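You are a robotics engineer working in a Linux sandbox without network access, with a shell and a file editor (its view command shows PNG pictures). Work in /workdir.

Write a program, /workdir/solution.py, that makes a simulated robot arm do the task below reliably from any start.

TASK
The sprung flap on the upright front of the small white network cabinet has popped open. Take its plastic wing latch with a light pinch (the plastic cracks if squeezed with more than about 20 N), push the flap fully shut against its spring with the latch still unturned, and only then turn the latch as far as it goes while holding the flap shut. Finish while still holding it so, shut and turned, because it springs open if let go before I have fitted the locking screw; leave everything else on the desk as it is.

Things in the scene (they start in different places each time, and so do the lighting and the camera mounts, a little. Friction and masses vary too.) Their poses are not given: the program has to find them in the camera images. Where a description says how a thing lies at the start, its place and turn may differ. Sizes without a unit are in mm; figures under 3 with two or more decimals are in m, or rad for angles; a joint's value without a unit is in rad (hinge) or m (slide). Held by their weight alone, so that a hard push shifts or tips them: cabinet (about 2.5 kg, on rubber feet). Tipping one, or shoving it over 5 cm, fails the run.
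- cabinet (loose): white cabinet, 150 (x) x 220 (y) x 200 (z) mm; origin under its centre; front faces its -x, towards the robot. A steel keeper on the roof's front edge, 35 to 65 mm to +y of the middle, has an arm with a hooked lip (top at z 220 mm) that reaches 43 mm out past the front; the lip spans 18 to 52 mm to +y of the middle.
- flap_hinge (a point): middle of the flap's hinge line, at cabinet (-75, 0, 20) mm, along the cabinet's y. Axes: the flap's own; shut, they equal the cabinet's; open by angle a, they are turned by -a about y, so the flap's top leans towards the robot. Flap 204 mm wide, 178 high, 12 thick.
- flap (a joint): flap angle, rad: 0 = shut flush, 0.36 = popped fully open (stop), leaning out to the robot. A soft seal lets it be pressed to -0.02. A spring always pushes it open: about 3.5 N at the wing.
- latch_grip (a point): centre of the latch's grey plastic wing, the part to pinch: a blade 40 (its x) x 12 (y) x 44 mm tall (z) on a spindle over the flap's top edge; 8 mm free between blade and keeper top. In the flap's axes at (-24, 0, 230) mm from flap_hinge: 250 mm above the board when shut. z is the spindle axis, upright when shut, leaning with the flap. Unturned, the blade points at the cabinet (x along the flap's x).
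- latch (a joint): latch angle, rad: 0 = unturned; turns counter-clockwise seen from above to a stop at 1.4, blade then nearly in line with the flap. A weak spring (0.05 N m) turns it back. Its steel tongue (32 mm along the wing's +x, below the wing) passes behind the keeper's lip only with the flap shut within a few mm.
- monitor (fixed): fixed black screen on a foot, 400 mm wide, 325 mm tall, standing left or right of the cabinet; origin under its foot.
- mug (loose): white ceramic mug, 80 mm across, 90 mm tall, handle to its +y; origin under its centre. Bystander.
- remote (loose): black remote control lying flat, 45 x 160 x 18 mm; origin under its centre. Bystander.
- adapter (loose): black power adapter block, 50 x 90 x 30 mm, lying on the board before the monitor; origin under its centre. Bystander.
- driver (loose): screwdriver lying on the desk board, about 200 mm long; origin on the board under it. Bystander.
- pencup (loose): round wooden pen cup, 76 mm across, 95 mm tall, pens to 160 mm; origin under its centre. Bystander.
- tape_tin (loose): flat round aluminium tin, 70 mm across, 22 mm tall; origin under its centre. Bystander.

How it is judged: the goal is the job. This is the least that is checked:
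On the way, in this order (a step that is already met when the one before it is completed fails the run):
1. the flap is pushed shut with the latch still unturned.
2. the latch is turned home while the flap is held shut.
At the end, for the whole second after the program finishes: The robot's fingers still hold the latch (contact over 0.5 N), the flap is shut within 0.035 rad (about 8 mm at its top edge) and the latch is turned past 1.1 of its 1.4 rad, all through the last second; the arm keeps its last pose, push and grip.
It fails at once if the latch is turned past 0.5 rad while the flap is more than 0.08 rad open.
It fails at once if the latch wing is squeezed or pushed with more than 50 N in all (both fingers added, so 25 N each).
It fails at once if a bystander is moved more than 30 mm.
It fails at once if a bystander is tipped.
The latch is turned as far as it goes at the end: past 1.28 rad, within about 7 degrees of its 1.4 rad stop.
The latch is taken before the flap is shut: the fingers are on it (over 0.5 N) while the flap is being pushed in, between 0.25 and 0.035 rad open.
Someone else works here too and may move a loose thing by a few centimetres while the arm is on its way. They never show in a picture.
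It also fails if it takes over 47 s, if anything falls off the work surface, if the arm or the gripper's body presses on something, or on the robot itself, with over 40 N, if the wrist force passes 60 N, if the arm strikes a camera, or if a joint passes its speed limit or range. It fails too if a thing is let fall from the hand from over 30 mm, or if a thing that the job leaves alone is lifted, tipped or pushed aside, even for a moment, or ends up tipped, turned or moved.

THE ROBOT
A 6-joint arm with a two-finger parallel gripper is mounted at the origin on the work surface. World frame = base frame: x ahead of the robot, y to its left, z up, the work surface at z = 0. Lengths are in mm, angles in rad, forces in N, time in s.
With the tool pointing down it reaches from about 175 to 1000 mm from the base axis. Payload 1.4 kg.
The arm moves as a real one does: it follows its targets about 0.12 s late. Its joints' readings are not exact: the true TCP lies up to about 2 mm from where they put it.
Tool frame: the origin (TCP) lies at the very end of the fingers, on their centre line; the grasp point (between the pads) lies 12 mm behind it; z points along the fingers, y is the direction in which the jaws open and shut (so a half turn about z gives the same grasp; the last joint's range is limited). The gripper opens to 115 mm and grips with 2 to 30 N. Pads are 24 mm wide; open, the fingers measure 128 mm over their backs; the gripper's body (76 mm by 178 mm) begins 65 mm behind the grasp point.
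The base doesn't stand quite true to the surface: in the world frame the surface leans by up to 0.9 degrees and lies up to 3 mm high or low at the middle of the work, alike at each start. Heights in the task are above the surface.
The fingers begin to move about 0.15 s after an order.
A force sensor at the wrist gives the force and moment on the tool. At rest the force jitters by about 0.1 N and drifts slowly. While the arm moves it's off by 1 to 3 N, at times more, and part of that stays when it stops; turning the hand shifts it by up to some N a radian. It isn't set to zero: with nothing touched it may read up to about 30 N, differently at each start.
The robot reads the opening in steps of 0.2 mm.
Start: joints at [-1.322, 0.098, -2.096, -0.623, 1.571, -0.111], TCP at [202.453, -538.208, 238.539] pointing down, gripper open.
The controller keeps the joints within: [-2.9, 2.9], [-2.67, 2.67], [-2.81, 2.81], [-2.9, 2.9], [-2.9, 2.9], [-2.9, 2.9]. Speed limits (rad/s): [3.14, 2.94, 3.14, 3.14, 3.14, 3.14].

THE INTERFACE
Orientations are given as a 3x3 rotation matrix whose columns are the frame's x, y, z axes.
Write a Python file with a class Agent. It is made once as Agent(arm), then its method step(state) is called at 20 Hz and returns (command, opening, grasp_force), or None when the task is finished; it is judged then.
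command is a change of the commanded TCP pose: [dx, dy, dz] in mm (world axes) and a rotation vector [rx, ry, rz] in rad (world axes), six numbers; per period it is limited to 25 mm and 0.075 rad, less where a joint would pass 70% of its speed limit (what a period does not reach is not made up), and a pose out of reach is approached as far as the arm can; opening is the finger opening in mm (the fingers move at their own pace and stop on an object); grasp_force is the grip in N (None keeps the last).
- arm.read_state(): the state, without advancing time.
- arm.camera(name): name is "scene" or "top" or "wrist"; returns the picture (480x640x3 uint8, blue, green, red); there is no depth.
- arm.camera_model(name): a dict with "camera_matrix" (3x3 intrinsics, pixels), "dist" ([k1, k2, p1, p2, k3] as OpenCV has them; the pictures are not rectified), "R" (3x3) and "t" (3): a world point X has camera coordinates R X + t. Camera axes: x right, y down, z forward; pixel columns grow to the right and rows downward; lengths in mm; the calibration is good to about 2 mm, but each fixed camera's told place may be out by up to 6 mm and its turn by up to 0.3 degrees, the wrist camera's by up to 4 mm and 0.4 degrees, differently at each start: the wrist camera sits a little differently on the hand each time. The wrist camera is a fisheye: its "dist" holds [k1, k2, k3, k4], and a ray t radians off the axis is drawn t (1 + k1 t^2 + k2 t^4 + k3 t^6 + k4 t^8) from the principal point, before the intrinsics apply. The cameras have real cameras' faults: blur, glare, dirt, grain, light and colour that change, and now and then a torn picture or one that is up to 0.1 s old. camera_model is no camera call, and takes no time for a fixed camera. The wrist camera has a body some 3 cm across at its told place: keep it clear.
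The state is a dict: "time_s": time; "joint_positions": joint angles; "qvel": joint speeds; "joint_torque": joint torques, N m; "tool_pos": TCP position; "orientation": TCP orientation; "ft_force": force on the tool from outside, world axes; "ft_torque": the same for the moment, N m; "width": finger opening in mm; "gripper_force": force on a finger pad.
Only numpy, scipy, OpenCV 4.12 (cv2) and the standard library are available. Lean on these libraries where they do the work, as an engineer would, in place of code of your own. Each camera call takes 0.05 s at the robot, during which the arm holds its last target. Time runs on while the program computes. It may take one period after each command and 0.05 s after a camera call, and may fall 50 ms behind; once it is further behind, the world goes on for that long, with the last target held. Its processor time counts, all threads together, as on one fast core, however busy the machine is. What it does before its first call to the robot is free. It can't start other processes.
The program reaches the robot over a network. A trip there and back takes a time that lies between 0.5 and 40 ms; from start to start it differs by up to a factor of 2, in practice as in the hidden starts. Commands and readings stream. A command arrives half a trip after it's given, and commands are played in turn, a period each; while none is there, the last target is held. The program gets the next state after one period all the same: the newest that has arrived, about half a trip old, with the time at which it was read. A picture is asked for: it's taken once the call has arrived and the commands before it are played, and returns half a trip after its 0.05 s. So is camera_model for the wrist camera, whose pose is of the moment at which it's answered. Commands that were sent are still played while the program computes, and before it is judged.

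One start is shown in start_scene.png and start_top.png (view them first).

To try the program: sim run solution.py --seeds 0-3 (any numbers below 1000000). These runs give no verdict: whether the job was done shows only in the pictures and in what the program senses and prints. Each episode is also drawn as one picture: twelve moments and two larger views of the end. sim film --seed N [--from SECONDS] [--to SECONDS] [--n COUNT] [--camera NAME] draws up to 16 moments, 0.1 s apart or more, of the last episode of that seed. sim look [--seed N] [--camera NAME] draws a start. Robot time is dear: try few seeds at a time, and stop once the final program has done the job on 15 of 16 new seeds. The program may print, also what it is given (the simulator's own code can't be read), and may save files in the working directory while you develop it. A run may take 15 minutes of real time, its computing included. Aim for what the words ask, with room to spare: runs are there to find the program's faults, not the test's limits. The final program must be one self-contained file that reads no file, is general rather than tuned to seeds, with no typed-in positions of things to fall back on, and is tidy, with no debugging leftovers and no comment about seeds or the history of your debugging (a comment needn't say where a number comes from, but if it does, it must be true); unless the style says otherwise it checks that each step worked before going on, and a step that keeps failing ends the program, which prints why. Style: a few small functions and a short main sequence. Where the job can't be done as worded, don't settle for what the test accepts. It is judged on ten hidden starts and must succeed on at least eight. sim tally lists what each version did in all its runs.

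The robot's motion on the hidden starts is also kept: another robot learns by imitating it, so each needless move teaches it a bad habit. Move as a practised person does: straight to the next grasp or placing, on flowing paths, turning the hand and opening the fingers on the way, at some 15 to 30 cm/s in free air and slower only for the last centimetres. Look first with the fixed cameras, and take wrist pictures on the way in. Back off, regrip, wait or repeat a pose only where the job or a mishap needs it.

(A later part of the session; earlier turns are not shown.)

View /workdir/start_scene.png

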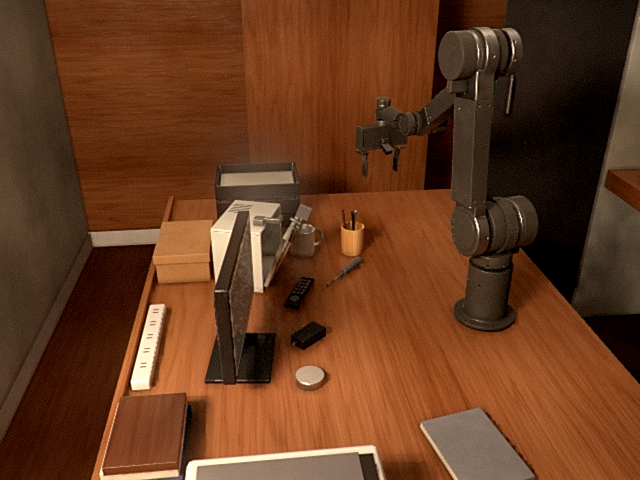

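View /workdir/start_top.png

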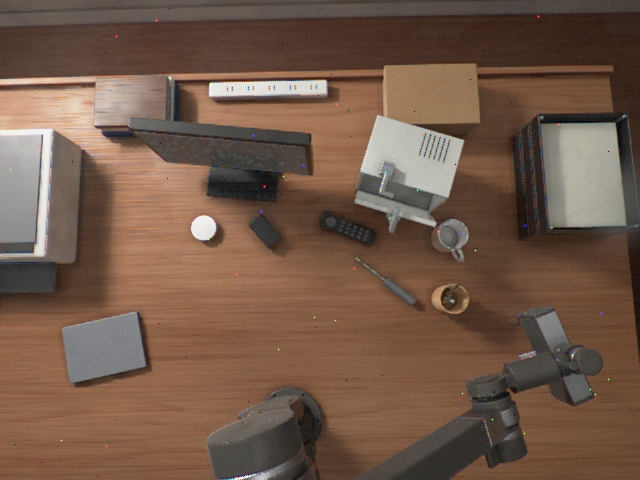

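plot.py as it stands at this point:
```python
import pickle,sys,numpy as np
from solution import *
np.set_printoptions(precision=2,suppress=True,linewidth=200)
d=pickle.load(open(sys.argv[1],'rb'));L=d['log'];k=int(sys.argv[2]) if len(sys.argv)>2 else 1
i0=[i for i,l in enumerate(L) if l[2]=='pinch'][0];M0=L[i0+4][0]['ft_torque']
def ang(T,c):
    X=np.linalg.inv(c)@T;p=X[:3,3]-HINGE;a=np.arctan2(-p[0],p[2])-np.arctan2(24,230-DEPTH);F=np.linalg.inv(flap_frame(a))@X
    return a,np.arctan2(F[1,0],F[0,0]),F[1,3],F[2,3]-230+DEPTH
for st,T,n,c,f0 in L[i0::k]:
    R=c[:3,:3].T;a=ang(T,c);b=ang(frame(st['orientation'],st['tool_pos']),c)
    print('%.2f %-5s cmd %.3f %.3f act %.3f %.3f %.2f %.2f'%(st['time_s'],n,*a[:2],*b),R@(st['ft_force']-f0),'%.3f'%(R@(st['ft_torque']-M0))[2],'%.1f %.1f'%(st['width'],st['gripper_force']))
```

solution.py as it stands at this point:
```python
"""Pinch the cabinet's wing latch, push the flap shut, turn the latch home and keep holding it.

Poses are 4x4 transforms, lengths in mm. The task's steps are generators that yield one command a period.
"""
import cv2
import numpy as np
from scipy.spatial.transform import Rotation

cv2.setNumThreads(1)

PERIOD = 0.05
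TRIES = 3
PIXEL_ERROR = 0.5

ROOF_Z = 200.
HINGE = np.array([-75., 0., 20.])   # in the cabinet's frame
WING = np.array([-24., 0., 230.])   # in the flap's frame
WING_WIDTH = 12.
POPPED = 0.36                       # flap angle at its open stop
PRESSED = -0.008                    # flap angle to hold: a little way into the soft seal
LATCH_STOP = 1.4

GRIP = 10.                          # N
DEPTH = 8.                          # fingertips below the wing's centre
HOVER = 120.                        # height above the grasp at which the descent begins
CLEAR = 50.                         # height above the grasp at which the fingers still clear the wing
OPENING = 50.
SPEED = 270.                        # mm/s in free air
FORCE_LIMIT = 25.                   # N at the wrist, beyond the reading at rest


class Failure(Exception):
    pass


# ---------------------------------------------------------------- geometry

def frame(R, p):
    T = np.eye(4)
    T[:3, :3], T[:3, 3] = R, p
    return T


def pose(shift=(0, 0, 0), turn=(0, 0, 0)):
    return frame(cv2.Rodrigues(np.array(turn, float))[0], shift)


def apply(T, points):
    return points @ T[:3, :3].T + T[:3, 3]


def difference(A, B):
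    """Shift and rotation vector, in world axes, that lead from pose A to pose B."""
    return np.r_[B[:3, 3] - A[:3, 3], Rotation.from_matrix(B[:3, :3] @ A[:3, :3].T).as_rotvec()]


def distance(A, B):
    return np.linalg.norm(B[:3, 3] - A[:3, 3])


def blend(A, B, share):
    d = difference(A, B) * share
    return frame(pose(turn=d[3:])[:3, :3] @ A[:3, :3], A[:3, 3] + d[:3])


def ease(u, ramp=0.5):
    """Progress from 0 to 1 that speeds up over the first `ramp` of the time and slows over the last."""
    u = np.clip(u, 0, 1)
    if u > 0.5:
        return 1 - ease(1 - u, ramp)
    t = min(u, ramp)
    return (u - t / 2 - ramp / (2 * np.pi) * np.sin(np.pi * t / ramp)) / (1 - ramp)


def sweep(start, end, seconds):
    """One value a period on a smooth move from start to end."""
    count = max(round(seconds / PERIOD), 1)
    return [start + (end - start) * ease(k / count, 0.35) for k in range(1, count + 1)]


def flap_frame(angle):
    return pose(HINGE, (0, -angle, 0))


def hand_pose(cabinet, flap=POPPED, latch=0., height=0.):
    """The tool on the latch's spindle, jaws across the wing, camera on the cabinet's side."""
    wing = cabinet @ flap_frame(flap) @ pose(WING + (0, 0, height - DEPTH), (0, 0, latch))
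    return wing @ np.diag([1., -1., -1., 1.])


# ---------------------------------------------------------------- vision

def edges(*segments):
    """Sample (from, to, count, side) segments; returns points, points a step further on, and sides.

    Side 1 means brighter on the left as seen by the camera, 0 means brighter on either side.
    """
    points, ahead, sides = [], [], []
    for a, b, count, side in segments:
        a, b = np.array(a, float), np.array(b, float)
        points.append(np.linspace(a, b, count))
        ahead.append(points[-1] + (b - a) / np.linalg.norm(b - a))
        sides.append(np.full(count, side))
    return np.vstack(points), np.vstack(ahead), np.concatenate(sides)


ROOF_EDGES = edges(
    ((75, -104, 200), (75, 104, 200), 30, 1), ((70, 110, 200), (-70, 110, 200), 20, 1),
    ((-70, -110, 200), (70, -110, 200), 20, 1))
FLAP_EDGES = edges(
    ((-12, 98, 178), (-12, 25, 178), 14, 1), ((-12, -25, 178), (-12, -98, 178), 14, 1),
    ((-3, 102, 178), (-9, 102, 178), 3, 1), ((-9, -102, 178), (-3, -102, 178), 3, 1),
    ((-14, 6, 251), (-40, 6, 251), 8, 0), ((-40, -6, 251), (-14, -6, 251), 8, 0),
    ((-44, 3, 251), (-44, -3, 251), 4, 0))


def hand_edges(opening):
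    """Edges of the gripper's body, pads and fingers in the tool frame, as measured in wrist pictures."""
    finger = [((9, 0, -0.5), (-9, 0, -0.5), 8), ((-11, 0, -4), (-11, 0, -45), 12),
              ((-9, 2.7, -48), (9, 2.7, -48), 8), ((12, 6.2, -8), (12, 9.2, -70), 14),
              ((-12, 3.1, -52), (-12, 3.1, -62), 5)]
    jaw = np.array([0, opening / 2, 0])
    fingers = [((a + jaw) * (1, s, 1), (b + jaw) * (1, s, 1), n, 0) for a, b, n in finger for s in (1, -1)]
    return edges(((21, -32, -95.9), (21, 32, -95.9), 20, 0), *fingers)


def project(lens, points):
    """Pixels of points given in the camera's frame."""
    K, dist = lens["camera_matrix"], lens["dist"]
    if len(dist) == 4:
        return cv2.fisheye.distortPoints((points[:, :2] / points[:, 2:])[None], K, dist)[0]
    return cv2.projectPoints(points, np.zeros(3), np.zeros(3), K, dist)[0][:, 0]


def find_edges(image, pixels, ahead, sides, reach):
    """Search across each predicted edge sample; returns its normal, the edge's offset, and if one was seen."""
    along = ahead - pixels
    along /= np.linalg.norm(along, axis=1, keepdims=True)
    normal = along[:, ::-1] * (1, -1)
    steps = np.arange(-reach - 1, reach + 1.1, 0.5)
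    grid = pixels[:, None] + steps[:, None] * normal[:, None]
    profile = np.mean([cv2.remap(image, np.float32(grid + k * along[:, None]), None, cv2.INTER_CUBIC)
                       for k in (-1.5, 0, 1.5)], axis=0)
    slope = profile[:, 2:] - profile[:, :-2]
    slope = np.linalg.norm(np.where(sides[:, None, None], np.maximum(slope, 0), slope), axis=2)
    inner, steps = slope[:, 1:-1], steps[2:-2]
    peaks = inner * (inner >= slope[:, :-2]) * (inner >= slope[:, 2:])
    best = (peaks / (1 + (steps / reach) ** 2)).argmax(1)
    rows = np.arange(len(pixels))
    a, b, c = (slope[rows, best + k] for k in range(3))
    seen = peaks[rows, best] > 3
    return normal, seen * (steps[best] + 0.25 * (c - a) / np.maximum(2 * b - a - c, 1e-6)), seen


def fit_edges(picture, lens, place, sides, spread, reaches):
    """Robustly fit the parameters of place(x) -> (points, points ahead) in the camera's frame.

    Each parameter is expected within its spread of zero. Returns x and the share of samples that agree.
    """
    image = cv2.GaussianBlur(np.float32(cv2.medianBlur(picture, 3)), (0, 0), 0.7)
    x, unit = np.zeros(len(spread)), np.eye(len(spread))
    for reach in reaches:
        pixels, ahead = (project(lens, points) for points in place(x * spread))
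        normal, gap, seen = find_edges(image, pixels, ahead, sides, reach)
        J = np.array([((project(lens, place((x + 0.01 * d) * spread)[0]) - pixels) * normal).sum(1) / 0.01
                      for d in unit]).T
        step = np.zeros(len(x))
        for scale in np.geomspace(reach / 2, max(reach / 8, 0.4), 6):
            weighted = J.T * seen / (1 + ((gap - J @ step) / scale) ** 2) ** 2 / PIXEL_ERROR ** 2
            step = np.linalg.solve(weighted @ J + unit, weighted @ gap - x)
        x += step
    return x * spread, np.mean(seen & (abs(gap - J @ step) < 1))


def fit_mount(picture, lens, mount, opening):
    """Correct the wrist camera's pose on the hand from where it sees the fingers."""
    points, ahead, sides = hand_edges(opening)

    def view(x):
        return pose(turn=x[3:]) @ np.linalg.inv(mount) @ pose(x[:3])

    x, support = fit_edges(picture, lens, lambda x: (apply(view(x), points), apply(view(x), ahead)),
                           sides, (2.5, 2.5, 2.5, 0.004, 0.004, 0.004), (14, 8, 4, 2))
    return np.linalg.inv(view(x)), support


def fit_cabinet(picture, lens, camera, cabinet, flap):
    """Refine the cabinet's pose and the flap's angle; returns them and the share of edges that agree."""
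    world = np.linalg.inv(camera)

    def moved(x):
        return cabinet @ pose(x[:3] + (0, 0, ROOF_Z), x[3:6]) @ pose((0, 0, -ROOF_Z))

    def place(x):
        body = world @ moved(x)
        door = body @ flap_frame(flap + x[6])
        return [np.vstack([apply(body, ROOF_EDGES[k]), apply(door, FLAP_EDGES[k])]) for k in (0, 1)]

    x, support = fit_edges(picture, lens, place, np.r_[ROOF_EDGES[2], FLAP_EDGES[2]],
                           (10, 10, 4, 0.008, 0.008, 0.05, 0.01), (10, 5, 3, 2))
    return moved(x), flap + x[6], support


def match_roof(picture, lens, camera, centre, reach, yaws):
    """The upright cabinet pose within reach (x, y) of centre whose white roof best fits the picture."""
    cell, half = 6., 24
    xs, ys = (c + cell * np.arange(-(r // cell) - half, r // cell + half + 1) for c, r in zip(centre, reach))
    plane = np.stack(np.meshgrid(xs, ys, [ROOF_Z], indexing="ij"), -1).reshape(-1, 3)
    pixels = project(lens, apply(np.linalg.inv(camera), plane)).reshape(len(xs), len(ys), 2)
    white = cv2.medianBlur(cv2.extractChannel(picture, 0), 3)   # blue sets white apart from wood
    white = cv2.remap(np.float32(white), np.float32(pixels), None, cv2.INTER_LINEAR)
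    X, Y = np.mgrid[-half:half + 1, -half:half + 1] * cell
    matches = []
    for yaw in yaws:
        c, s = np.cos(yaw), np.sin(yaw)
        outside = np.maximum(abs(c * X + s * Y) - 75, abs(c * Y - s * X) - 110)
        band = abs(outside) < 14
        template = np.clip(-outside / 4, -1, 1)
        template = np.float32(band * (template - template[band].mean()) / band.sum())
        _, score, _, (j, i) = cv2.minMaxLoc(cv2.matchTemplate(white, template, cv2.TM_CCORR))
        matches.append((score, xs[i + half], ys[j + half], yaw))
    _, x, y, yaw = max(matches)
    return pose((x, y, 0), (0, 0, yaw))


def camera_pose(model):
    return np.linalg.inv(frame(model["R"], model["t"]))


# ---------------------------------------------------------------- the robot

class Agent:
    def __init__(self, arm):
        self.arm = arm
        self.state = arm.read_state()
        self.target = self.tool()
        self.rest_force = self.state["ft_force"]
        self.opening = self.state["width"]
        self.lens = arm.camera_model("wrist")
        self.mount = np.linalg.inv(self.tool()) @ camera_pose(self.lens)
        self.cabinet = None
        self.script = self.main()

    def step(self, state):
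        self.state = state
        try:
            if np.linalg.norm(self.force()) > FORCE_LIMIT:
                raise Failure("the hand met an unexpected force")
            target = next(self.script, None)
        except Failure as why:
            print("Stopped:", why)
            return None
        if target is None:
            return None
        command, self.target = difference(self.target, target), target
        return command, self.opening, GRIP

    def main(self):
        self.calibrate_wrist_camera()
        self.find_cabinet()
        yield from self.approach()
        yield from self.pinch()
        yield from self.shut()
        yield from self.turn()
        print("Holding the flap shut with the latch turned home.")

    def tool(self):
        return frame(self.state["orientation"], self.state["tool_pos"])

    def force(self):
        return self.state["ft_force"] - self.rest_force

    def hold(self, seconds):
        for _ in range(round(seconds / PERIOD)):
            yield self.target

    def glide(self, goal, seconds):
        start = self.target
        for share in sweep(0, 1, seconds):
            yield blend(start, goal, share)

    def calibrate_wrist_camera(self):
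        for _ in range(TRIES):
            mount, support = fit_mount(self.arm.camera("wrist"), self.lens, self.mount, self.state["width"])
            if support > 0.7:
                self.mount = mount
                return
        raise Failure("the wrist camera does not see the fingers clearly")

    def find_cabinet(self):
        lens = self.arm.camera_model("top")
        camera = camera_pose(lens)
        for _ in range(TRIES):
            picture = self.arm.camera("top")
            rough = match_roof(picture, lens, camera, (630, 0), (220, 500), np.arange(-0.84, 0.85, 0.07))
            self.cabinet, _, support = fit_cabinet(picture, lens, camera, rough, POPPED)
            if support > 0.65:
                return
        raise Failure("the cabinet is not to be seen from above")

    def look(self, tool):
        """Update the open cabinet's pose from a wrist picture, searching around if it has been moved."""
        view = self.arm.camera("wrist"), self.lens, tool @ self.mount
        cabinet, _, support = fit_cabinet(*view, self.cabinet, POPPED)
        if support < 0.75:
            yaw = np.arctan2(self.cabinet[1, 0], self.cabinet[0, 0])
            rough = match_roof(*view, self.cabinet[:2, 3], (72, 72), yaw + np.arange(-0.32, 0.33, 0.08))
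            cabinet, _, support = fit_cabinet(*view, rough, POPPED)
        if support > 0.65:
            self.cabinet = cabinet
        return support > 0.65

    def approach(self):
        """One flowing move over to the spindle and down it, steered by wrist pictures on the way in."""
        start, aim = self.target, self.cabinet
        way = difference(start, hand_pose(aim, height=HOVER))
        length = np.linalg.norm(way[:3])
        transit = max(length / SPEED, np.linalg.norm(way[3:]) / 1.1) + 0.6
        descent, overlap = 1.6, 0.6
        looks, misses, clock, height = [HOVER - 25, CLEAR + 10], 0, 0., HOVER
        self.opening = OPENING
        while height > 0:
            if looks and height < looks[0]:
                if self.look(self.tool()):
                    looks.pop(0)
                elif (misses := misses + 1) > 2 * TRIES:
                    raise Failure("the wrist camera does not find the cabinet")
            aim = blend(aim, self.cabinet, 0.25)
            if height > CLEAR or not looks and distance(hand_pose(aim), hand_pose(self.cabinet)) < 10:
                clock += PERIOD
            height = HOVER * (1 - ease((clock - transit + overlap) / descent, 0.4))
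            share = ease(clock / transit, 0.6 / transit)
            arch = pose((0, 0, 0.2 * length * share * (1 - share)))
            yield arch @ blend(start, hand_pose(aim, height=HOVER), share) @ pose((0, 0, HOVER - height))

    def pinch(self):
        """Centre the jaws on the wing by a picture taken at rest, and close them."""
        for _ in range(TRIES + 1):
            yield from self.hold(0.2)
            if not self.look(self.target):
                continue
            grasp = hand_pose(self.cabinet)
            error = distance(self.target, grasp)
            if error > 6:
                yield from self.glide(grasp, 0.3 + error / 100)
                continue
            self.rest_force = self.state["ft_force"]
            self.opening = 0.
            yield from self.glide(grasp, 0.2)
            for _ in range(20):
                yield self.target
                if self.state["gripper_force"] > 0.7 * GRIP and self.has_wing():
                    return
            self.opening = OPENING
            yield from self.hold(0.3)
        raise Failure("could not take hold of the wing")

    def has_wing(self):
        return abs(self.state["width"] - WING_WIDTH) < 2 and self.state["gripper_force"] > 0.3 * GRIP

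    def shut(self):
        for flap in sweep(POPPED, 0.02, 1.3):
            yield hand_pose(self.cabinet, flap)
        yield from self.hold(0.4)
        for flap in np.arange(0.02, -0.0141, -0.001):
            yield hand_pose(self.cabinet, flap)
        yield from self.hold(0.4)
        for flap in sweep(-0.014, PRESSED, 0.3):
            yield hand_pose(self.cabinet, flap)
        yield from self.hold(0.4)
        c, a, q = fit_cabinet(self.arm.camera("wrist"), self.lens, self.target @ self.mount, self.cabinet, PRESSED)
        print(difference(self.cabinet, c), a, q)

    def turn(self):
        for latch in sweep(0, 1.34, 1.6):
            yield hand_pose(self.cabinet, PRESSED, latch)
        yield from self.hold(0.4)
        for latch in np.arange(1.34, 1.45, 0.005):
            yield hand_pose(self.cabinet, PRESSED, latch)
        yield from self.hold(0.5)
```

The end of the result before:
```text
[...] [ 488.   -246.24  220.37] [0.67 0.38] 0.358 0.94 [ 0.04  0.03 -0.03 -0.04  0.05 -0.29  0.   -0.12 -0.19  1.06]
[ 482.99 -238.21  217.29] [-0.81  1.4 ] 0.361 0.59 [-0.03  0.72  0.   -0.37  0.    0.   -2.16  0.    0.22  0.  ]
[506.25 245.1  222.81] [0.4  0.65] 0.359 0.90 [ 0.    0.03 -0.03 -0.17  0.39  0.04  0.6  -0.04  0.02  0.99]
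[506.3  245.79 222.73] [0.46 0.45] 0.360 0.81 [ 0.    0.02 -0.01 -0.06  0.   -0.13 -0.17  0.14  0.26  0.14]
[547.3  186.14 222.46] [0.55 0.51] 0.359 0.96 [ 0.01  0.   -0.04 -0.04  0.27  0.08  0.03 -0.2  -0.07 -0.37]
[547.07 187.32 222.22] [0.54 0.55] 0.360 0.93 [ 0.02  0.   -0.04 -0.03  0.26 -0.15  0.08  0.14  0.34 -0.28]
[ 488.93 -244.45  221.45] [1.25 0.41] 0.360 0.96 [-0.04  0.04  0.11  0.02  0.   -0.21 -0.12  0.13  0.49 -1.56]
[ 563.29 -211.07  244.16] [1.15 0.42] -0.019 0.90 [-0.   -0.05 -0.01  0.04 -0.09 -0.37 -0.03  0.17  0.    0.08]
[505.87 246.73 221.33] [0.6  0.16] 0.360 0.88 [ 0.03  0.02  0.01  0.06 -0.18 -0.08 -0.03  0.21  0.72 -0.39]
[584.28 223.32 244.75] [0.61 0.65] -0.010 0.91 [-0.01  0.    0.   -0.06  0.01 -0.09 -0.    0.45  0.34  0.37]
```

```bash
cd /workdir; python3 - <<'E'
s=open('solution.py').read()
s=s.replace("(10, 10, 4, 0.008, 0.008, 0.05, 0.01), (10, 5, 3, 2))","(10, 10, 5, 0.006, 0.006, 0.05, 0.01), (16, 10, 6, 3, 2))")
s=s.replace("PRESSED = -0.008 ","PRESSED = -0.005 ")
s=s.replace("PIXEL_ERROR = 0.5\n","PIXEL_ERROR = 0.5                   # of one edge sample\nSUPPORT = 0.7                       # share of edge samples that a fit must explain\n")
s=s.replace("FORCE_LIMIT = 25.                   # N at the wrist, beyond the reading at rest\n",
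"""FORCE_LIMIT = 25.                   # N at the wrist, beyond the reading at rest
FORCE_BAND = np.array([7., 1., 1.])  # N in the flap's axes that the hand bears without giving way
GIVE = 0.025                        # mm a period for each N beyond that
STOP_TORQUE = 0.1                   # N m of extra torque that marks the latch's stop
""")
s=s.replace('''def hand_pose(cabinet, flap=POPPED, latch=0., height=0.):
    """The tool on the latch's spindle, jaws across the wing, camera on the cabinet's side."""
    wing = cabinet @ flap_frame(flap) @ pose(WING + (0, 0, height - DEPTH), (0, 0, latch))
    return wing @ np.diag([1., -1., -1., 1.])
''','''def wing_frame(flap, latch=0.):
    return flap_frame(flap) @ pose(WING, (0, 0, latch))


def hand_pose(cabinet, height=0.):
    """The tool on the open flap's spindle, jaws across the wing, camera on the cabinet's side."""
    return cabinet @ wing_frame(POPPED) @ pose((0, 0, height - DEPTH), (np.pi, 0, 0))
''')
s=s.replace("support > 0.65","support > SUPPORT").replace("support > 0.7:","support > SUPPORT:")
s=s.replace('''        self.cabinet = None
''','''        self.cabinet = None
        self.flap, self.latch = POPPED, 0.
        self.grasp = None               # the tool's pose in the wing's frame, once it is held
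''')
s=s.replace('''        yield from self.shut()
        yield from self.turn()
        print("Holding the flap shut with the latch turned home.")
''','''        for _ in range(TRIES):
            yield from self.shut()
            if (yield from self.turn()):
                print("Holding the flap shut with the latch turned home.")
                return
            yield from self.work(self.flap, 0., 1.)
        raise Failure("the latch does not turn home")
''')
i=s.index("    def look(");j=s.index("    def approach")
s=s[:i]+'''    def look(self, tool):
        """Update the cabinet's pose from a wrist picture; False if the picture does not show it clearly."""
        cabinet, support = track_cabinet(self.arm.camera("wrist"), self.lens, tool @ self.mount, self.cabinet)
        if support > SUPPORT:
            self.cabinet = cabinet
        return support > SUPPORT

'''+s[j:]
s=s.replace('''def camera_pose(''','''def track_cabinet(picture, lens, camera, cabinet):
    """Fit the open cabinet where it was last seen, or search around there if it has been moved."""
    view = picture, lens, camera
    fits = [fit_cabinet(*view, cabinet, POPPED)]
    if fits[0][2] < SUPPORT + 0.1:
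        yaws = np.arctan2(cabinet[1, 0], cabinet[0, 0]) + np.arange(-0.32, 0.33, 0.08)
        fits.append(fit_cabinet(*view, match_roof(*view, cabinet[:2, 3], (72, 72), yaws), POPPED))
    cabinet, flap, support = max(fits, key=lambda fit: fit[2])
    return cabinet, support * (abs(flap - POPPED) < 0.03)


def camera_pose(''')
s=s.replace('''and self.has_wing():
                    return''','''and self.has_wing():
                    self.grasp = np.linalg.inv(self.cabinet @ wing_frame(POPPED)) @ self.target
                    return''')
i=s.index("    def shut(")
s=s[:i]+'''    def follow(self):
        """The hand's pose for the wanted flap and latch angles, giving way to the hinge's and spindle's forces."""
        if self.state["width"] < WING_WIDTH - 3:
            raise Failure("the wing slipped out of the fingers")
        axes = (self.cabinet @ flap_frame(self.flap))[:3, :3]
        force = self.force() @ axes
        self.cabinet = pose(axes @ (force - np.clip(force, -FORCE_BAND, FORCE_BAND)) * GIVE) @ self.cabinet
        return self.cabinet @ wing_frame(self.flap, self.latch) @ self.grasp

    def work(self, flap, latch, seconds):
        """Move flap and latch smoothly to the given angles, and let the arm catch up."""
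        way = sweep(np.array([self.flap, self.latch]), np.array([flap, latch]), seconds)
        for self.flap, self.latch in way + way[-1:] * 4:
            yield self.follow()

    def shut(self):
        """Push the flap along its arc until a wrist picture shows it flush."""
        for _ in range(TRIES + 1):
            yield from self.work(PRESSED, 0., 0.2 + 3.5 * abs(self.flap - PRESSED))
            cabinet, flap, support = fit_cabinet(self.arm.camera("wrist"), self.lens, self.target @ self.mount,
                                                 self.cabinet, self.flap)
            if support > SUPPORT - 0.1:     # keeper and fingers now hide some edges
                self.cabinet, self.flap = cabinet, flap
                self.grasp = np.linalg.inv(cabinet @ wing_frame(flap)) @ self.target
                if flap < 0.008:
                    return
        raise Failure("the flap is not seen to shut")

    def turn(self):
        """Turn the latch until its stop is felt; False if it jams on the way or no stop comes."""
        width, free_torque = self.state["width"], 0.
        way = sweep(np.array([self.flap, 0.]), np.array([PRESSED, LATCH_STOP + 0.01]), 1.7)
        way += [np.array([PRESSED, latch]) for latch in LATCH_STOP + np.arange(0.01, 0.1, 0.004)]
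        for self.flap, self.latch in way:
            yield self.follow()
            hand = np.linalg.inv(self.cabinet) @ self.tool()
            turned = np.arctan2(hand[1, 0], hand[0, 0])
            torque = -self.state["ft_torque"] @ self.cabinet[:3, 2]
            pried = self.state["width"] - width
            if turned < LATCH_STOP - 0.04:
                free_torque = torque
                if pried > 1:
                    return False
            elif torque - free_torque > STOP_TORQUE or pried > 0.3:
                yield from self.work(PRESSED, self.latch, 0.1)
                return self.has_wing()
        return False
'''
open('solution.py','w').write(s)
s=open('devtail.py').read()
s=s.replace("            name=","""            c,a,q=_fc(pics['wrist'],s.lens,s.target@s.mount,s.cabinet,s.flap)
            i0=[i for i,l in enumerate(s.log) if l[2]=='shut'] or [0];F=np.array([(l[0]['ft_force']-l[4])@l[3][:3,:3] for l in s.log[i0[0]:]])
            print('END flap %.3f sup %.2f latchcmd %.3f width %.1f gripmax %.1f'%(a,q,s.latch,st['width'],max(l[0]['gripper_force'] for l in s.log)),'F',F.min(0).round(1),F.max(0).round(1),F[-1].round(1),'grasp',None if s.grasp is None else s.grasp[:3,3].round(1))
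            name=""")
open('devtail.py','w').write(s)
s=open('t2.py').read()
s=s[:s.index("fe=S.fit")]+'''
import time
rng=np.random.default_rng(0)
for v in views:
    if v[4]<.2: continue
    c=v[3]
    for i in range(2): c,q=track_cabinet(*v[:3],c)
    E=[];t=time.process_time()
    for i in range(40):
        r=50 if i%2 else 15
        c1,q1=track_cabinet(*v[:3],c@pose(rng.uniform(-1,1,3)*[r,r,5],(0,0,rng.uniform(-1,1)*r/200)));E.append((distance(hand_pose(c),hand_pose(c1)),q1))
    E=np.array(E);ok=E[:,1]>SUPPORT;print(round(q,2),ok.mean(),np.sort(E[ok,0])[-3:],E[ok][E[ok,0].argmax(),1],(time.process_time()-t)/40)
'''
open('t3.py','w').write(s)
E
OPENBLAS_NUM_THREADS=1 python3 t3.py; mv runs runs0; mkdir runs; cat solution.py devtail.py > dev.py; sim run dev.py --seeds 0-3
```

```text
0.98 1.0 [0.75 0.75 0.75] 0.9758064516129032 0.05390006804999999
0.98 1.0 [0.64 0.65 0.83] 0.8629032258064516 0.059833123450000004
0.95 1.0 [1.06 1.06 1.07] 0.9435483870967742 0.049127438375
0.96 0.875 [1.42 1.42 2.31] 0.9193548387096774 0.0536025215
0.9 1.0 [0.3 0.3 0.3] 0.9032258064516129 0.045353582449999985
0.82 1.0 [0.45 0.45 0.49] 0.8064516129032258 0.057885551075
0.96 1.0 [0.17 0.18 0.19] 0.9596774193548387 0.045895709750000034
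0.93 0.975 [0.31 0.31 0.31] 0.9274193548387096 0.06358753537499995
0.96 0.875 [1.43 1.43 1.43] 0.9596774193548387 0.06080371659999999
0.89 0.625 [1.45 1.45 1.52] 0.7419354838709677 0.06479630095000007
seed 0: ran (11.67 s, 0.65 s of it while the program computed)
  peaks (forces smoothed over 0.04 s; joint_speed as a share of its limit): {'wrist_N': 13.09, 'joint_speed': 0.4}
  printed:
    mount [ 2.1 -1.5  1.9] 0.99
    fit [512.  247.7 223.8] [ -0.24   0.16 -16.78] flap 0.357 sup 0.94 t 0.00
    fit [505.2 245.2 224. ] [ -0.65   0.28 -16.9 ] flap 0.356 sup 0.89 t 4.38
    fit [506.2 245.6 223.4] [ -0.68   0.46 -16.93] flap 0.358 sup 0.84 t 4.69
    fit [506.1 247.  221.5] [ -0.67   0.58 -17.04] flap 0.360 sup 0.90 t 5.74
    fit [506.2 246.4 222.2] [ -0.93   0.57 -16.82] flap -0.007 sup 0.93 t 7.94
    Holding the flap shut with the latch turned home.
    END flap -0.017 sup 0.65 latchcmd 1.418 width 12.0 gripmax 10.0 F [-8.7 -7.5 -6.2] [2.5 3.6 7.6] [-4.2 -1.4  0.7] grasp [-0.7 -0.2 -9.2]
    /workdir/runs/r682_195.pk
seed 1: ran (9.92 s, 0.56 s of it while the program computed)
  peaks (forces smoothed over 0.04 s; joint_speed as a share of its limit): {'wrist_N': 7.6, 'joint_speed': 0.4}
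  printed:
    mount [1.6 2.7 1.3] 1.0
    fit [ 483.  -236.8  226.3] [ 0.07  0.08 24.66] flap 0.355 sup 0.94 t 0.00
    fit [ 487.  -247.   220.5] [ 0.05  0.53 24.28] flap 0.356 sup 0.96 t 2.71
    fit [ 488.5 -246.1  221.6] [ 0.03  1.04 24.35] flap 0.358 sup 1.00 t 3.07
    fit [ 489.2 -244.4  221.7] [ 0.07  1.43 24.39] flap 0.361 sup 0.96 t 4.12
    fit [ 488.2 -244.8  224.5] [-0.05  1.5  24.53] flap -0.009 sup 0.92 t 6.32
    Holding the flap shut with the latch turned home.
    END flap 0.014 sup 0.67 latchcmd 1.414 width 12.0 gripmax 10.1 F [-6.2 -3.  -2.5] [1.8 3.3 4.8] [-3.8  0.3 -2.2] grasp [ 0.1  0.4 -9.5]
    /workdir/runs/r644_-162.pk
seed 2: ran (10.92 s)
  peaks (forces smoothed over 0.04 s; joint_speed as a share of its limit): {'wrist_N': 13.31, 'joint_speed': 0.4}
  printed:
    mount [ 3.  -0.1  0.3] 0.94
    fit [553.6 189.6 224.7] [ -0.27   0.15 -27.5 ] flap 0.359 sup 0.97 t 0.00
    fit [546.6 186.3 223.2] [ -0.66   0.34 -27.85] flap 0.358 sup 0.95 t 3.65
    fit [547.2 187.  222.6] [ -0.75   0.39 -27.94] flap 0.360 sup 0.93 t 4.01
    fit [547.1 188.4 221.1] [ -0.88   0.5  -27.96] flap 0.362 sup 0.90 t 5.06
    fit [546.7 188.3 221.7] [ -1.15   0.4  -27.8 ] flap -0.005 sup 0.85 t 7.26
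    Holding the flap shut with the latch turned home.
    END flap -0.011 sup 0.67 latchcmd 1.418 width 12.0 gripmax 10.1 F [-8.4 -7.5 -6.9] [2.2 3.2 9.4] [-4.8 -0.2  1.5] grasp [ 0.3 -0.2 -9.1]
    /workdir/runs/r710_106.pk
seed 3: ran (7.07 s)
  peaks (forces smoothed over 0.04 s; joint_speed as a share of its limit): {'wrist_N': 0.6, 'joint_speed': 0.28}
  printed:
    mount [-0.3 -0.1  2.4] 1.0
    fit [454.2 174.6 223.7] [-0.17  0.02 -0.56] flap 0.356 sup 0.94 t 0.00
    fit [453.3 176.2 221.8] [-0.38  0.37 -0.98] flap 0.355 sup 0.98 t 3.40
    fit [453.9 176.6 222.6] [-0.45  0.68 -1.04] flap 0.357 sup 0.98 t 3.76
    fit [462.2 177.7 221. ] [-0.54  0.6  -0.95] flap 0.409 sup 0.85 t 4.81
    fit [462.  177.7 221.3] [-0.54  0.6  -0.94] flap 0.409 sup 0.83 t 5.06
    fit [461.8 177.8 221.7] [-0.55  0.58 -0.93] flap 0.408 sup 0.83 t 5.31
    fit [461.8 177.8 221.8] [-0.55  0.58 -0.93] flap 0.408 sup 0.83 t 5.56
    Stopped: could not take hold of the wing
    END flap 0.408 sup 0.83 latchcmd 0.000 width 50.0 gripmax 0.0 F [-2.6 -2.1 -2. ] [1.3 2.5 2. ] [-0.4  0.2 -0.4] grasp None
    /workdir/runs/r632_172.pk
seed 0 drawn, picture: /workdir/pics/film_24_0.png
seed 1 drawn, picture: /workdir/pics/film_24_1.png
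seed 2 drawn, picture: /workdir/pics/film_24_2.png
seed 3 drawn, picture: /workdir/pics/film_24_3.png
4 run
```

```bash
cd /workdir; cat > show.py <<'E'
import pickle,cv2,sys,numpy as np
from solution import *
def ov(im,lens,cam,c,a,S=2):
    big=cv2.resize(im,None,fx=S,fy=S,interpolation=2);W=np.linalg.inv(cam)@c
    for u in project(lens,np.vstack([apply(W,ROOF_EDGES[0]),apply(W@flap_frame(a),FLAP_EDGES[0])])): cv2.circle(big,tuple(np.int32((u+.5)*S-.5)),1,(0,0,255),-1)
    return big[20*S:400*S,120*S:520*S]
if __name__=='__main__':
    d=pickle.load(open(sys.argv[1],'rb'))
    o=[ov(*d['ev'][int(k)][0][:3],*d['ev'][int(k)][1][:2]) for k in sys.argv[2:]]
    cv2.imwrite('m.png',np.hstack(o))
E
python3 show.py runs/r632_172.pk 2 3; python3 plot.py runs/r710_106.pk
```

View /workdir/m.png

```text
4.86 pinch cmd 0.360 0.000 act 0.355 -0.000 -0.54 1.03 [ 0.29  0.44 -0.14] -0.003 50.0 0.0
4.91 pinch cmd 0.360 0.000 act 0.355 -0.000 -0.46 1.10 [-0.09  0.2   0.07] -0.008 50.0 0.0
4.96 pinch cmd 0.360 0.000 act 0.355 -0.000 -0.44 1.13 [-0.2   0.16 -0.12] -0.003 50.0 0.0
5.01 pinch cmd 0.360 0.000 act 0.355 -0.000 -0.44 1.14 [0.05 0.12 0.1 ] -0.013 50.0 0.0
5.06 pinch cmd 0.355 -0.000 act 0.349 -0.001 -1.64 2.09 [0. 0. 0.] 0.000 50.0 0.0
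5.16 pinch cmd 0.357 -0.000 act 0.349 -0.001 -1.68 2.06 [-0.13 -0.22  0.12] -0.004 50.0 0.0
5.21 pinch cmd 0.359 -0.000 act 0.349 -0.001 -1.67 2.05 [ 0.11 -0.34  0.2 ] -0.002 50.0 0.0
5.26 pinch cmd 0.360 0.000 act 0.349 -0.001 -1.70 1.86 [ 0.2  -0.01  0.19] -0.003 50.0 0.0
5.31 pinch cmd 0.360 0.000 act 0.351 -0.001 -1.67 1.44 [-0.14  0.1  -0.31] -0.007 46.6 0.0
5.36 pinch cmd 0.360 0.000 act 0.353 -0.001 -1.57 0.87 [-0.09 -0.1  -0.04] -0.002 40.1 0.0
5.41 pinch cmd 0.360 0.000 act 0.355 -0.001 -1.45 0.36 [-0.53  0.13  0.03] -0.012 32.9 0.0
5.46 pinch cmd 0.360 0.000 act 0.357 -0.001 -1.31 0.07 [-0.05 -0.09 -0.15] 0.007 25.0 0.0
5.51 pinch cmd 0.360 0.000 act 0.357 -0.000 -1.14 0.06 [-0.35 -0.4   0.11] -0.001 17.2 0.0
5.56 shut  cmd 0.360 0.000 act 0.357 -0.000 -0.85 0.19 [ 1.62  2.12 -1.55] 0.128 12.0 10.0
5.61 shut  cmd 0.359 0.000 act 0.357 -0.000 -0.84 0.28 [ 2.08  1.98 -2.96] 0.115 12.0 10.0
5.66 shut  cmd 0.356 0.000 act 0.357 -0.000 -0.86 0.34 [ 2.25  1.95 -2.87] 0.113 12.0 10.0
5.71 shut  cmd 0.352 -0.000 act 0.357 -0.000 -0.89 0.39 [ 2.2   1.74 -2.48] 0.091 12.0 10.0
5.76 shut  cmd 0.344 -0.000 act 0.357 0.000 -0.82 0.40 [ 1.47  0.61 -1.55] 0.030 12.0 10.0
5.81 shut  cmd 0.334 -0.000 act 0.356 0.001 -0.64 0.30 [-2.04 -2.19  2.  ] -0.159 12.0 10.0
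5.86 shut  cmd 0.322 -0.000 act 0.354 0.002 -0.28 -0.06 [-8.36 -6.85  8.49] -0.405 12.0 10.0
5.91 shut  cmd 0.306 -0.000 act 0.348 0.002 -0.06 -0.31 [-8.06 -7.51  9.36] -0.466 12.0 10.0
5.96 shut  cmd 0.289 -0.000 act 0.340 0.002 0.06 -0.51 [-8.41 -6.5   7.58] -0.417 12.0 10.0
6.01 shut  cmd 0.271 -0.000 act 0.329 0.003 0.12 -0.60 [-6.3  -5.15  4.96] -0.292 12.0 10.0
6.06 shut  cmd 0.252 -0.000 act 0.316 0.003 0.09 -0.66 [-5.01 -3.51  3.24] -0.181 12.0 10.0
6.11 shut  cmd 0.234 -0.000 act 0.301 0.003 0.03 -0.63 [-3.67 -1.37  0.02] -0.067 12.0 10.0
6.16 shut  cmd 0.215 -0.000 act 0.284 0.003 -0.01 -0.59 [-2.79  0.43 -1.79] 0.007 12.0 10.0
6.21 shut  cmd 0.196 -0.000 act 0.266 0.003 -0.11 -0.41 [-1.3   1.68 -6.17] 0.085 12.0 10.0
6.26 shut  cmd 0.177 -0.000 act 0.248 0.003 -0.24 -0.19 [-0.3   1.31 -6.65] 0.099 12.0 10.0
6.31 shut  cmd 0.159 0.000 act 0.229 0.003 -0.31 0.03 [-1.45  3.14 -6.88] 0.087 12.0 10.0
6.36 shut  cmd 0.140 0.000 act 0.210 0.003 -0.31 0.16 [-2.36  2.89 -6.58] 0.049 12.0 10.0
6.41 shut  cmd 0.121 0.000 act 0.192 0.002 -0.31 0.16 [-1.66  1.93 -6.74] 0.064 12.0 10.0
6.46 shut  cmd 0.103 0.000 act 0.173 0.002 -0.23 0.13 [-2.31  2.33 -4.01] 0.011 12.0 10.0
6.51 shut  cmd 0.084 -0.000 act 0.153 0.002 -0.14 0.15 [-2.73  0.85 -2.95] -0.013 12.0 10.0
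6.56 shut  cmd 0.066 0.000 act 0.134 0.002 -0.10 0.17 [-2.27  0.68 -3.04] -0.018 12.0 10.0
6.61 shut  cmd 0.049 0.000 act 0.115 0.002 -0.06 0.20 [-3.36 -0.41 -3.15] -0.023 12.0 10.0
6.66 shut  cmd 0.033 0.000 act 0.097 0.002 -0.03 0.21 [-3.96 -0.9  -2.61] -0.040 12.0 10.0
6.71 shut  cmd 0.021 0.000 act 0.078 0.002 -0.00 0.25 [-3.    0.92 -2.71] -0.035 12.0 10.0
6.76 shut  cmd 0.011 0.000 act 0.060 0.002 0.02 0.23 [-3.12  0.64 -1.76] -0.034 12.0 10.0
6.81 shut  cmd 0.003 0.000 act 0.044 0.002 0.07 0.24 [-2.98  0.94 -0.77] -0.032 12.0 10.0
6.86 shut  cmd -0.001 0.000 act 0.030 0.001 0.08 0.20 [-3.51  0.21 -0.94] -0.030 12.0 10.0
6.91 shut  cmd -0.004 0.000 act 0.018 0.001 0.11 0.20 [-4.46 -0.28 -0.65] -0.032 12.0 10.0
6.96 shut  cmd -0.005 0.000 act 0.009 0.001 0.10 0.20 [-3.81  0.58 -1.42] -0.027 12.0 10.0
7.01 shut  cmd -0.005 0.000 act 0.002 0.001 0.10 0.19 [-3.66  0.89 -1.48] -0.028 12.0 10.0
7.06 shut  cmd -0.005 0.000 act -0.001 0.001 0.03 0.21 [-3.89  1.63 -1.87] -0.017 12.0 10.0
7.11 shut  cmd -0.005 0.000 act -0.002 0.001 -0.04 0.26 [-3.85  2.31 -2.25] -0.039 12.0 10.0
7.16 shut  cmd -0.005 0.000 act -0.002 0.001 -0.13 0.29 [-4.1   2.73 -2.44] -0.036 12.0 10.0
7.21 shut  cmd -0.005 0.000 act -0.002 0.001 -0.18 0.32 [-3.9   2.93 -2.23] -0.035 12.0 10.0
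7.26 turn  cmd -0.006 -0.002 act -0.003 -0.002 -0.47 -0.80 [-3.96  2.98 -2.34] -0.039 12.0 10.0
7.36 turn  cmd -0.006 0.000 act -0.003 -0.002 -0.51 -0.74 [-4.05  3.04 -2.58] -0.033 12.0 10.0
7.41 turn  cmd -0.006 0.007 act -0.003 -0.002 -0.57 -0.70 [-4.21  3.1  -2.44] -0.044 12.0 10.0
7.46 turn  cmd -0.006 0.020 act -0.003 -0.001 -0.61 -0.66 [-4.    3.18 -2.63] -0.040 12.0 10.0
7.51 turn  cmd -0.006 0.040 act -0.003 0.002 -0.68 -0.62 [-3.75  3.09 -3.13] -0.055 12.0 10.0
7.56 turn  cmd -0.006 0.068 act -0.003 0.009 -0.71 -0.56 [-3.72  2.94 -2.82] -0.054 12.0 10.0
7.61 turn  cmd -0.006 0.104 act -0.003 0.022 -0.75 -0.53 [-3.45  3.02 -2.39] -0.046 12.0 10.0
7.66 turn  cmd -0.006 0.149 act -0.003 0.040 -0.77 -0.48 [-3.33  2.78 -2.78] -0.057 12.0 10.0
7.71 turn  cmd -0.006 0.201 act -0.003 0.067 -0.76 -0.44 [-4.04  1.96 -2.89] -0.051 12.0 10.0
7.76 turn  cmd -0.006 0.258 act -0.004 0.101 -0.74 -0.42 [-4.87  1.39 -2.51] -0.059 12.0 10.0
7.81 turn  cmd -0.006 0.320 act -0.004 0.143 -0.71 -0.41 [-4.65  0.73 -1.57] -0.078 12.0 10.0
7.86 turn  cmd -0.006 0.383 act -0.004 0.192 -0.68 -0.38 [-4.93  0.34 -1.45] -0.073 12.0 10.0
7.91 turn  cmd -0.006 0.447 act -0.004 0.246 -0.67 -0.40 [-4.77  0.24 -1.24] -0.077 12.0 10.0
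7.96 turn  cmd -0.006 0.511 act -0.004 0.305 -0.65 -0.37 [-4.63  0.86 -1.16] -0.100 12.0 10.0
8.01 turn  cmd -0.006 0.575 act -0.005 0.367 -0.63 -0.40 [-4.42  1.32 -0.64] -0.088 12.0 10.0
8.06 turn  cmd -0.006 0.638 act -0.005 0.430 -0.62 -0.38 [-4.59  1.18 -0.58] -0.104 12.0 10.0
8.11 turn  cmd -0.006 0.702 act -0.005 0.493 -0.63 -0.36 [-3.26  1.79 -0.14] -0.112 12.0 10.0
8.16 turn  cmd -0.006 0.766 act -0.005 0.556 -0.63 -0.38 [-3.86  0.97 -1.17] -0.113 12.0 10.0
8.21 turn  cmd -0.006 0.830 act -0.005 0.620 -0.59 -0.33 [-4.61  0.87 -1.86] -0.127 12.0 10.0
8.26 turn  cmd -0.006 0.894 act -0.005 0.684 -0.60 -0.32 [-4.12  1.57 -2.11] -0.131 12.0 10.0
8.31 turn  cmd -0.006 0.957 act -0.005 0.748 -0.60 -0.31 [-4.54  1.79 -2.2 ] -0.135 12.0 10.0
8.36 turn  cmd -0.006 1.021 act -0.006 0.811 -0.58 -0.27 [-4.64  1.05 -1.65] -0.158 12.0 10.0
8.41 turn  cmd -0.006 1.085 act -0.006 0.875 -0.58 -0.25 [-3.62  1.49 -1.47] -0.141 12.0 10.0
8.46 turn  cmd -0.006 1.146 act -0.006 0.939 -0.59 -0.26 [-2.87  1.46 -1.65] -0.148 12.0 10.0
8.51 turn  cmd -0.006 1.204 act -0.006 1.002 -0.57 -0.20 [-4.07  1.06 -1.76] -0.181 12.0 10.0
8.56 turn  cmd -0.006 1.256 act -0.006 1.065 -0.58 -0.19 [-3.81  1.54 -2.09] -0.181 12.0 10.0
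8.61 turn  cmd -0.006 1.300 act -0.007 1.126 -0.58 -0.17 [-3.76  1.36 -2.49] -0.185 12.0 10.0
8.66 turn  cmd -0.006 1.337 act -0.007 1.183 -0.60 -0.13 [-3.77  2.02 -1.92] -0.198 12.0 10.0
8.71 turn  cmd -0.006 1.365 act -0.007 1.235 -0.61 -0.10 [-3.7   1.62 -2.28] -0.185 12.0 10.0
8.76 turn  cmd -0.006 1.385 act -0.007 1.281 -0.62 -0.07 [-3.88  1.92 -1.71] -0.192 12.0 10.0
8.81 turn  cmd -0.006 1.398 act -0.007 1.319 -0.63 -0.07 [-3.8   1.02 -0.85] -0.192 12.0 10.0
8.86 turn  cmd -0.006 1.404 act -0.008 1.349 -0.63 -0.10 [-4.49  1.14 -0.94] -0.195 12.0 10.0
8.91 turn  cmd -0.006 1.407 act -0.008 1.372 -0.63 -0.07 [-4.51  1.39 -0.91] -0.205 12.0 10.0
8.96 turn  cmd -0.006 1.407 act -0.008 1.388 -0.63 -0.07 [-4.65  1.32 -1.24] -0.195 12.0 10.0
9.01 turn  cmd -0.006 1.407 act -0.008 1.397 -0.64 -0.07 [-4.82  1.36 -0.76] -0.196 12.0 10.0
9.06 turn  cmd -0.006 1.411 act -0.008 1.402 -0.63 -0.07 [-4.41  1.08 -0.46] -0.239 12.0 10.0
9.11 turn  cmd -0.006 1.415 act -0.009 1.405 -0.58 -0.06 [-4.73  0.92 -0.34] -0.285 12.0 10.0
9.16 turn  cmd -0.006 1.415 act -0.009 1.407 -0.60 -0.10 [-4.35  0.41 -0.31] -0.312 12.0 10.0
9.21 turn  cmd -0.006 1.415 act -0.009 1.410 -0.57 -0.08 [-4.47  0.33 -0.02] -0.356 12.0 10.0
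9.26 turn  cmd -0.006 1.415 act -0.009 1.412 -0.57 -0.09 [-4.66  0.31  0.32] -0.366 12.0 10.1
9.31 turn  cmd -0.006 1.415 act -0.009 1.414 -0.53 -0.09 [-4.52  0.13  0.63] -0.397 12.0 10.1
9.36 turn  cmd -0.006 1.415 act -0.010 1.414 -0.53 -0.08 [-4.49 -0.12  0.92] -0.392 12.0 10.1
9.41 turn  cmd -0.006 1.415 act -0.010 1.414 -0.52 -0.10 [-4.87 -0.23  1.08] -0.383 12.0 10.1
9.46       cmd -0.006 1.415 act -0.010 1.415 -0.52 -0.10 [-4.82 -0.15  1.54] -0.379 12.0 10.1
```

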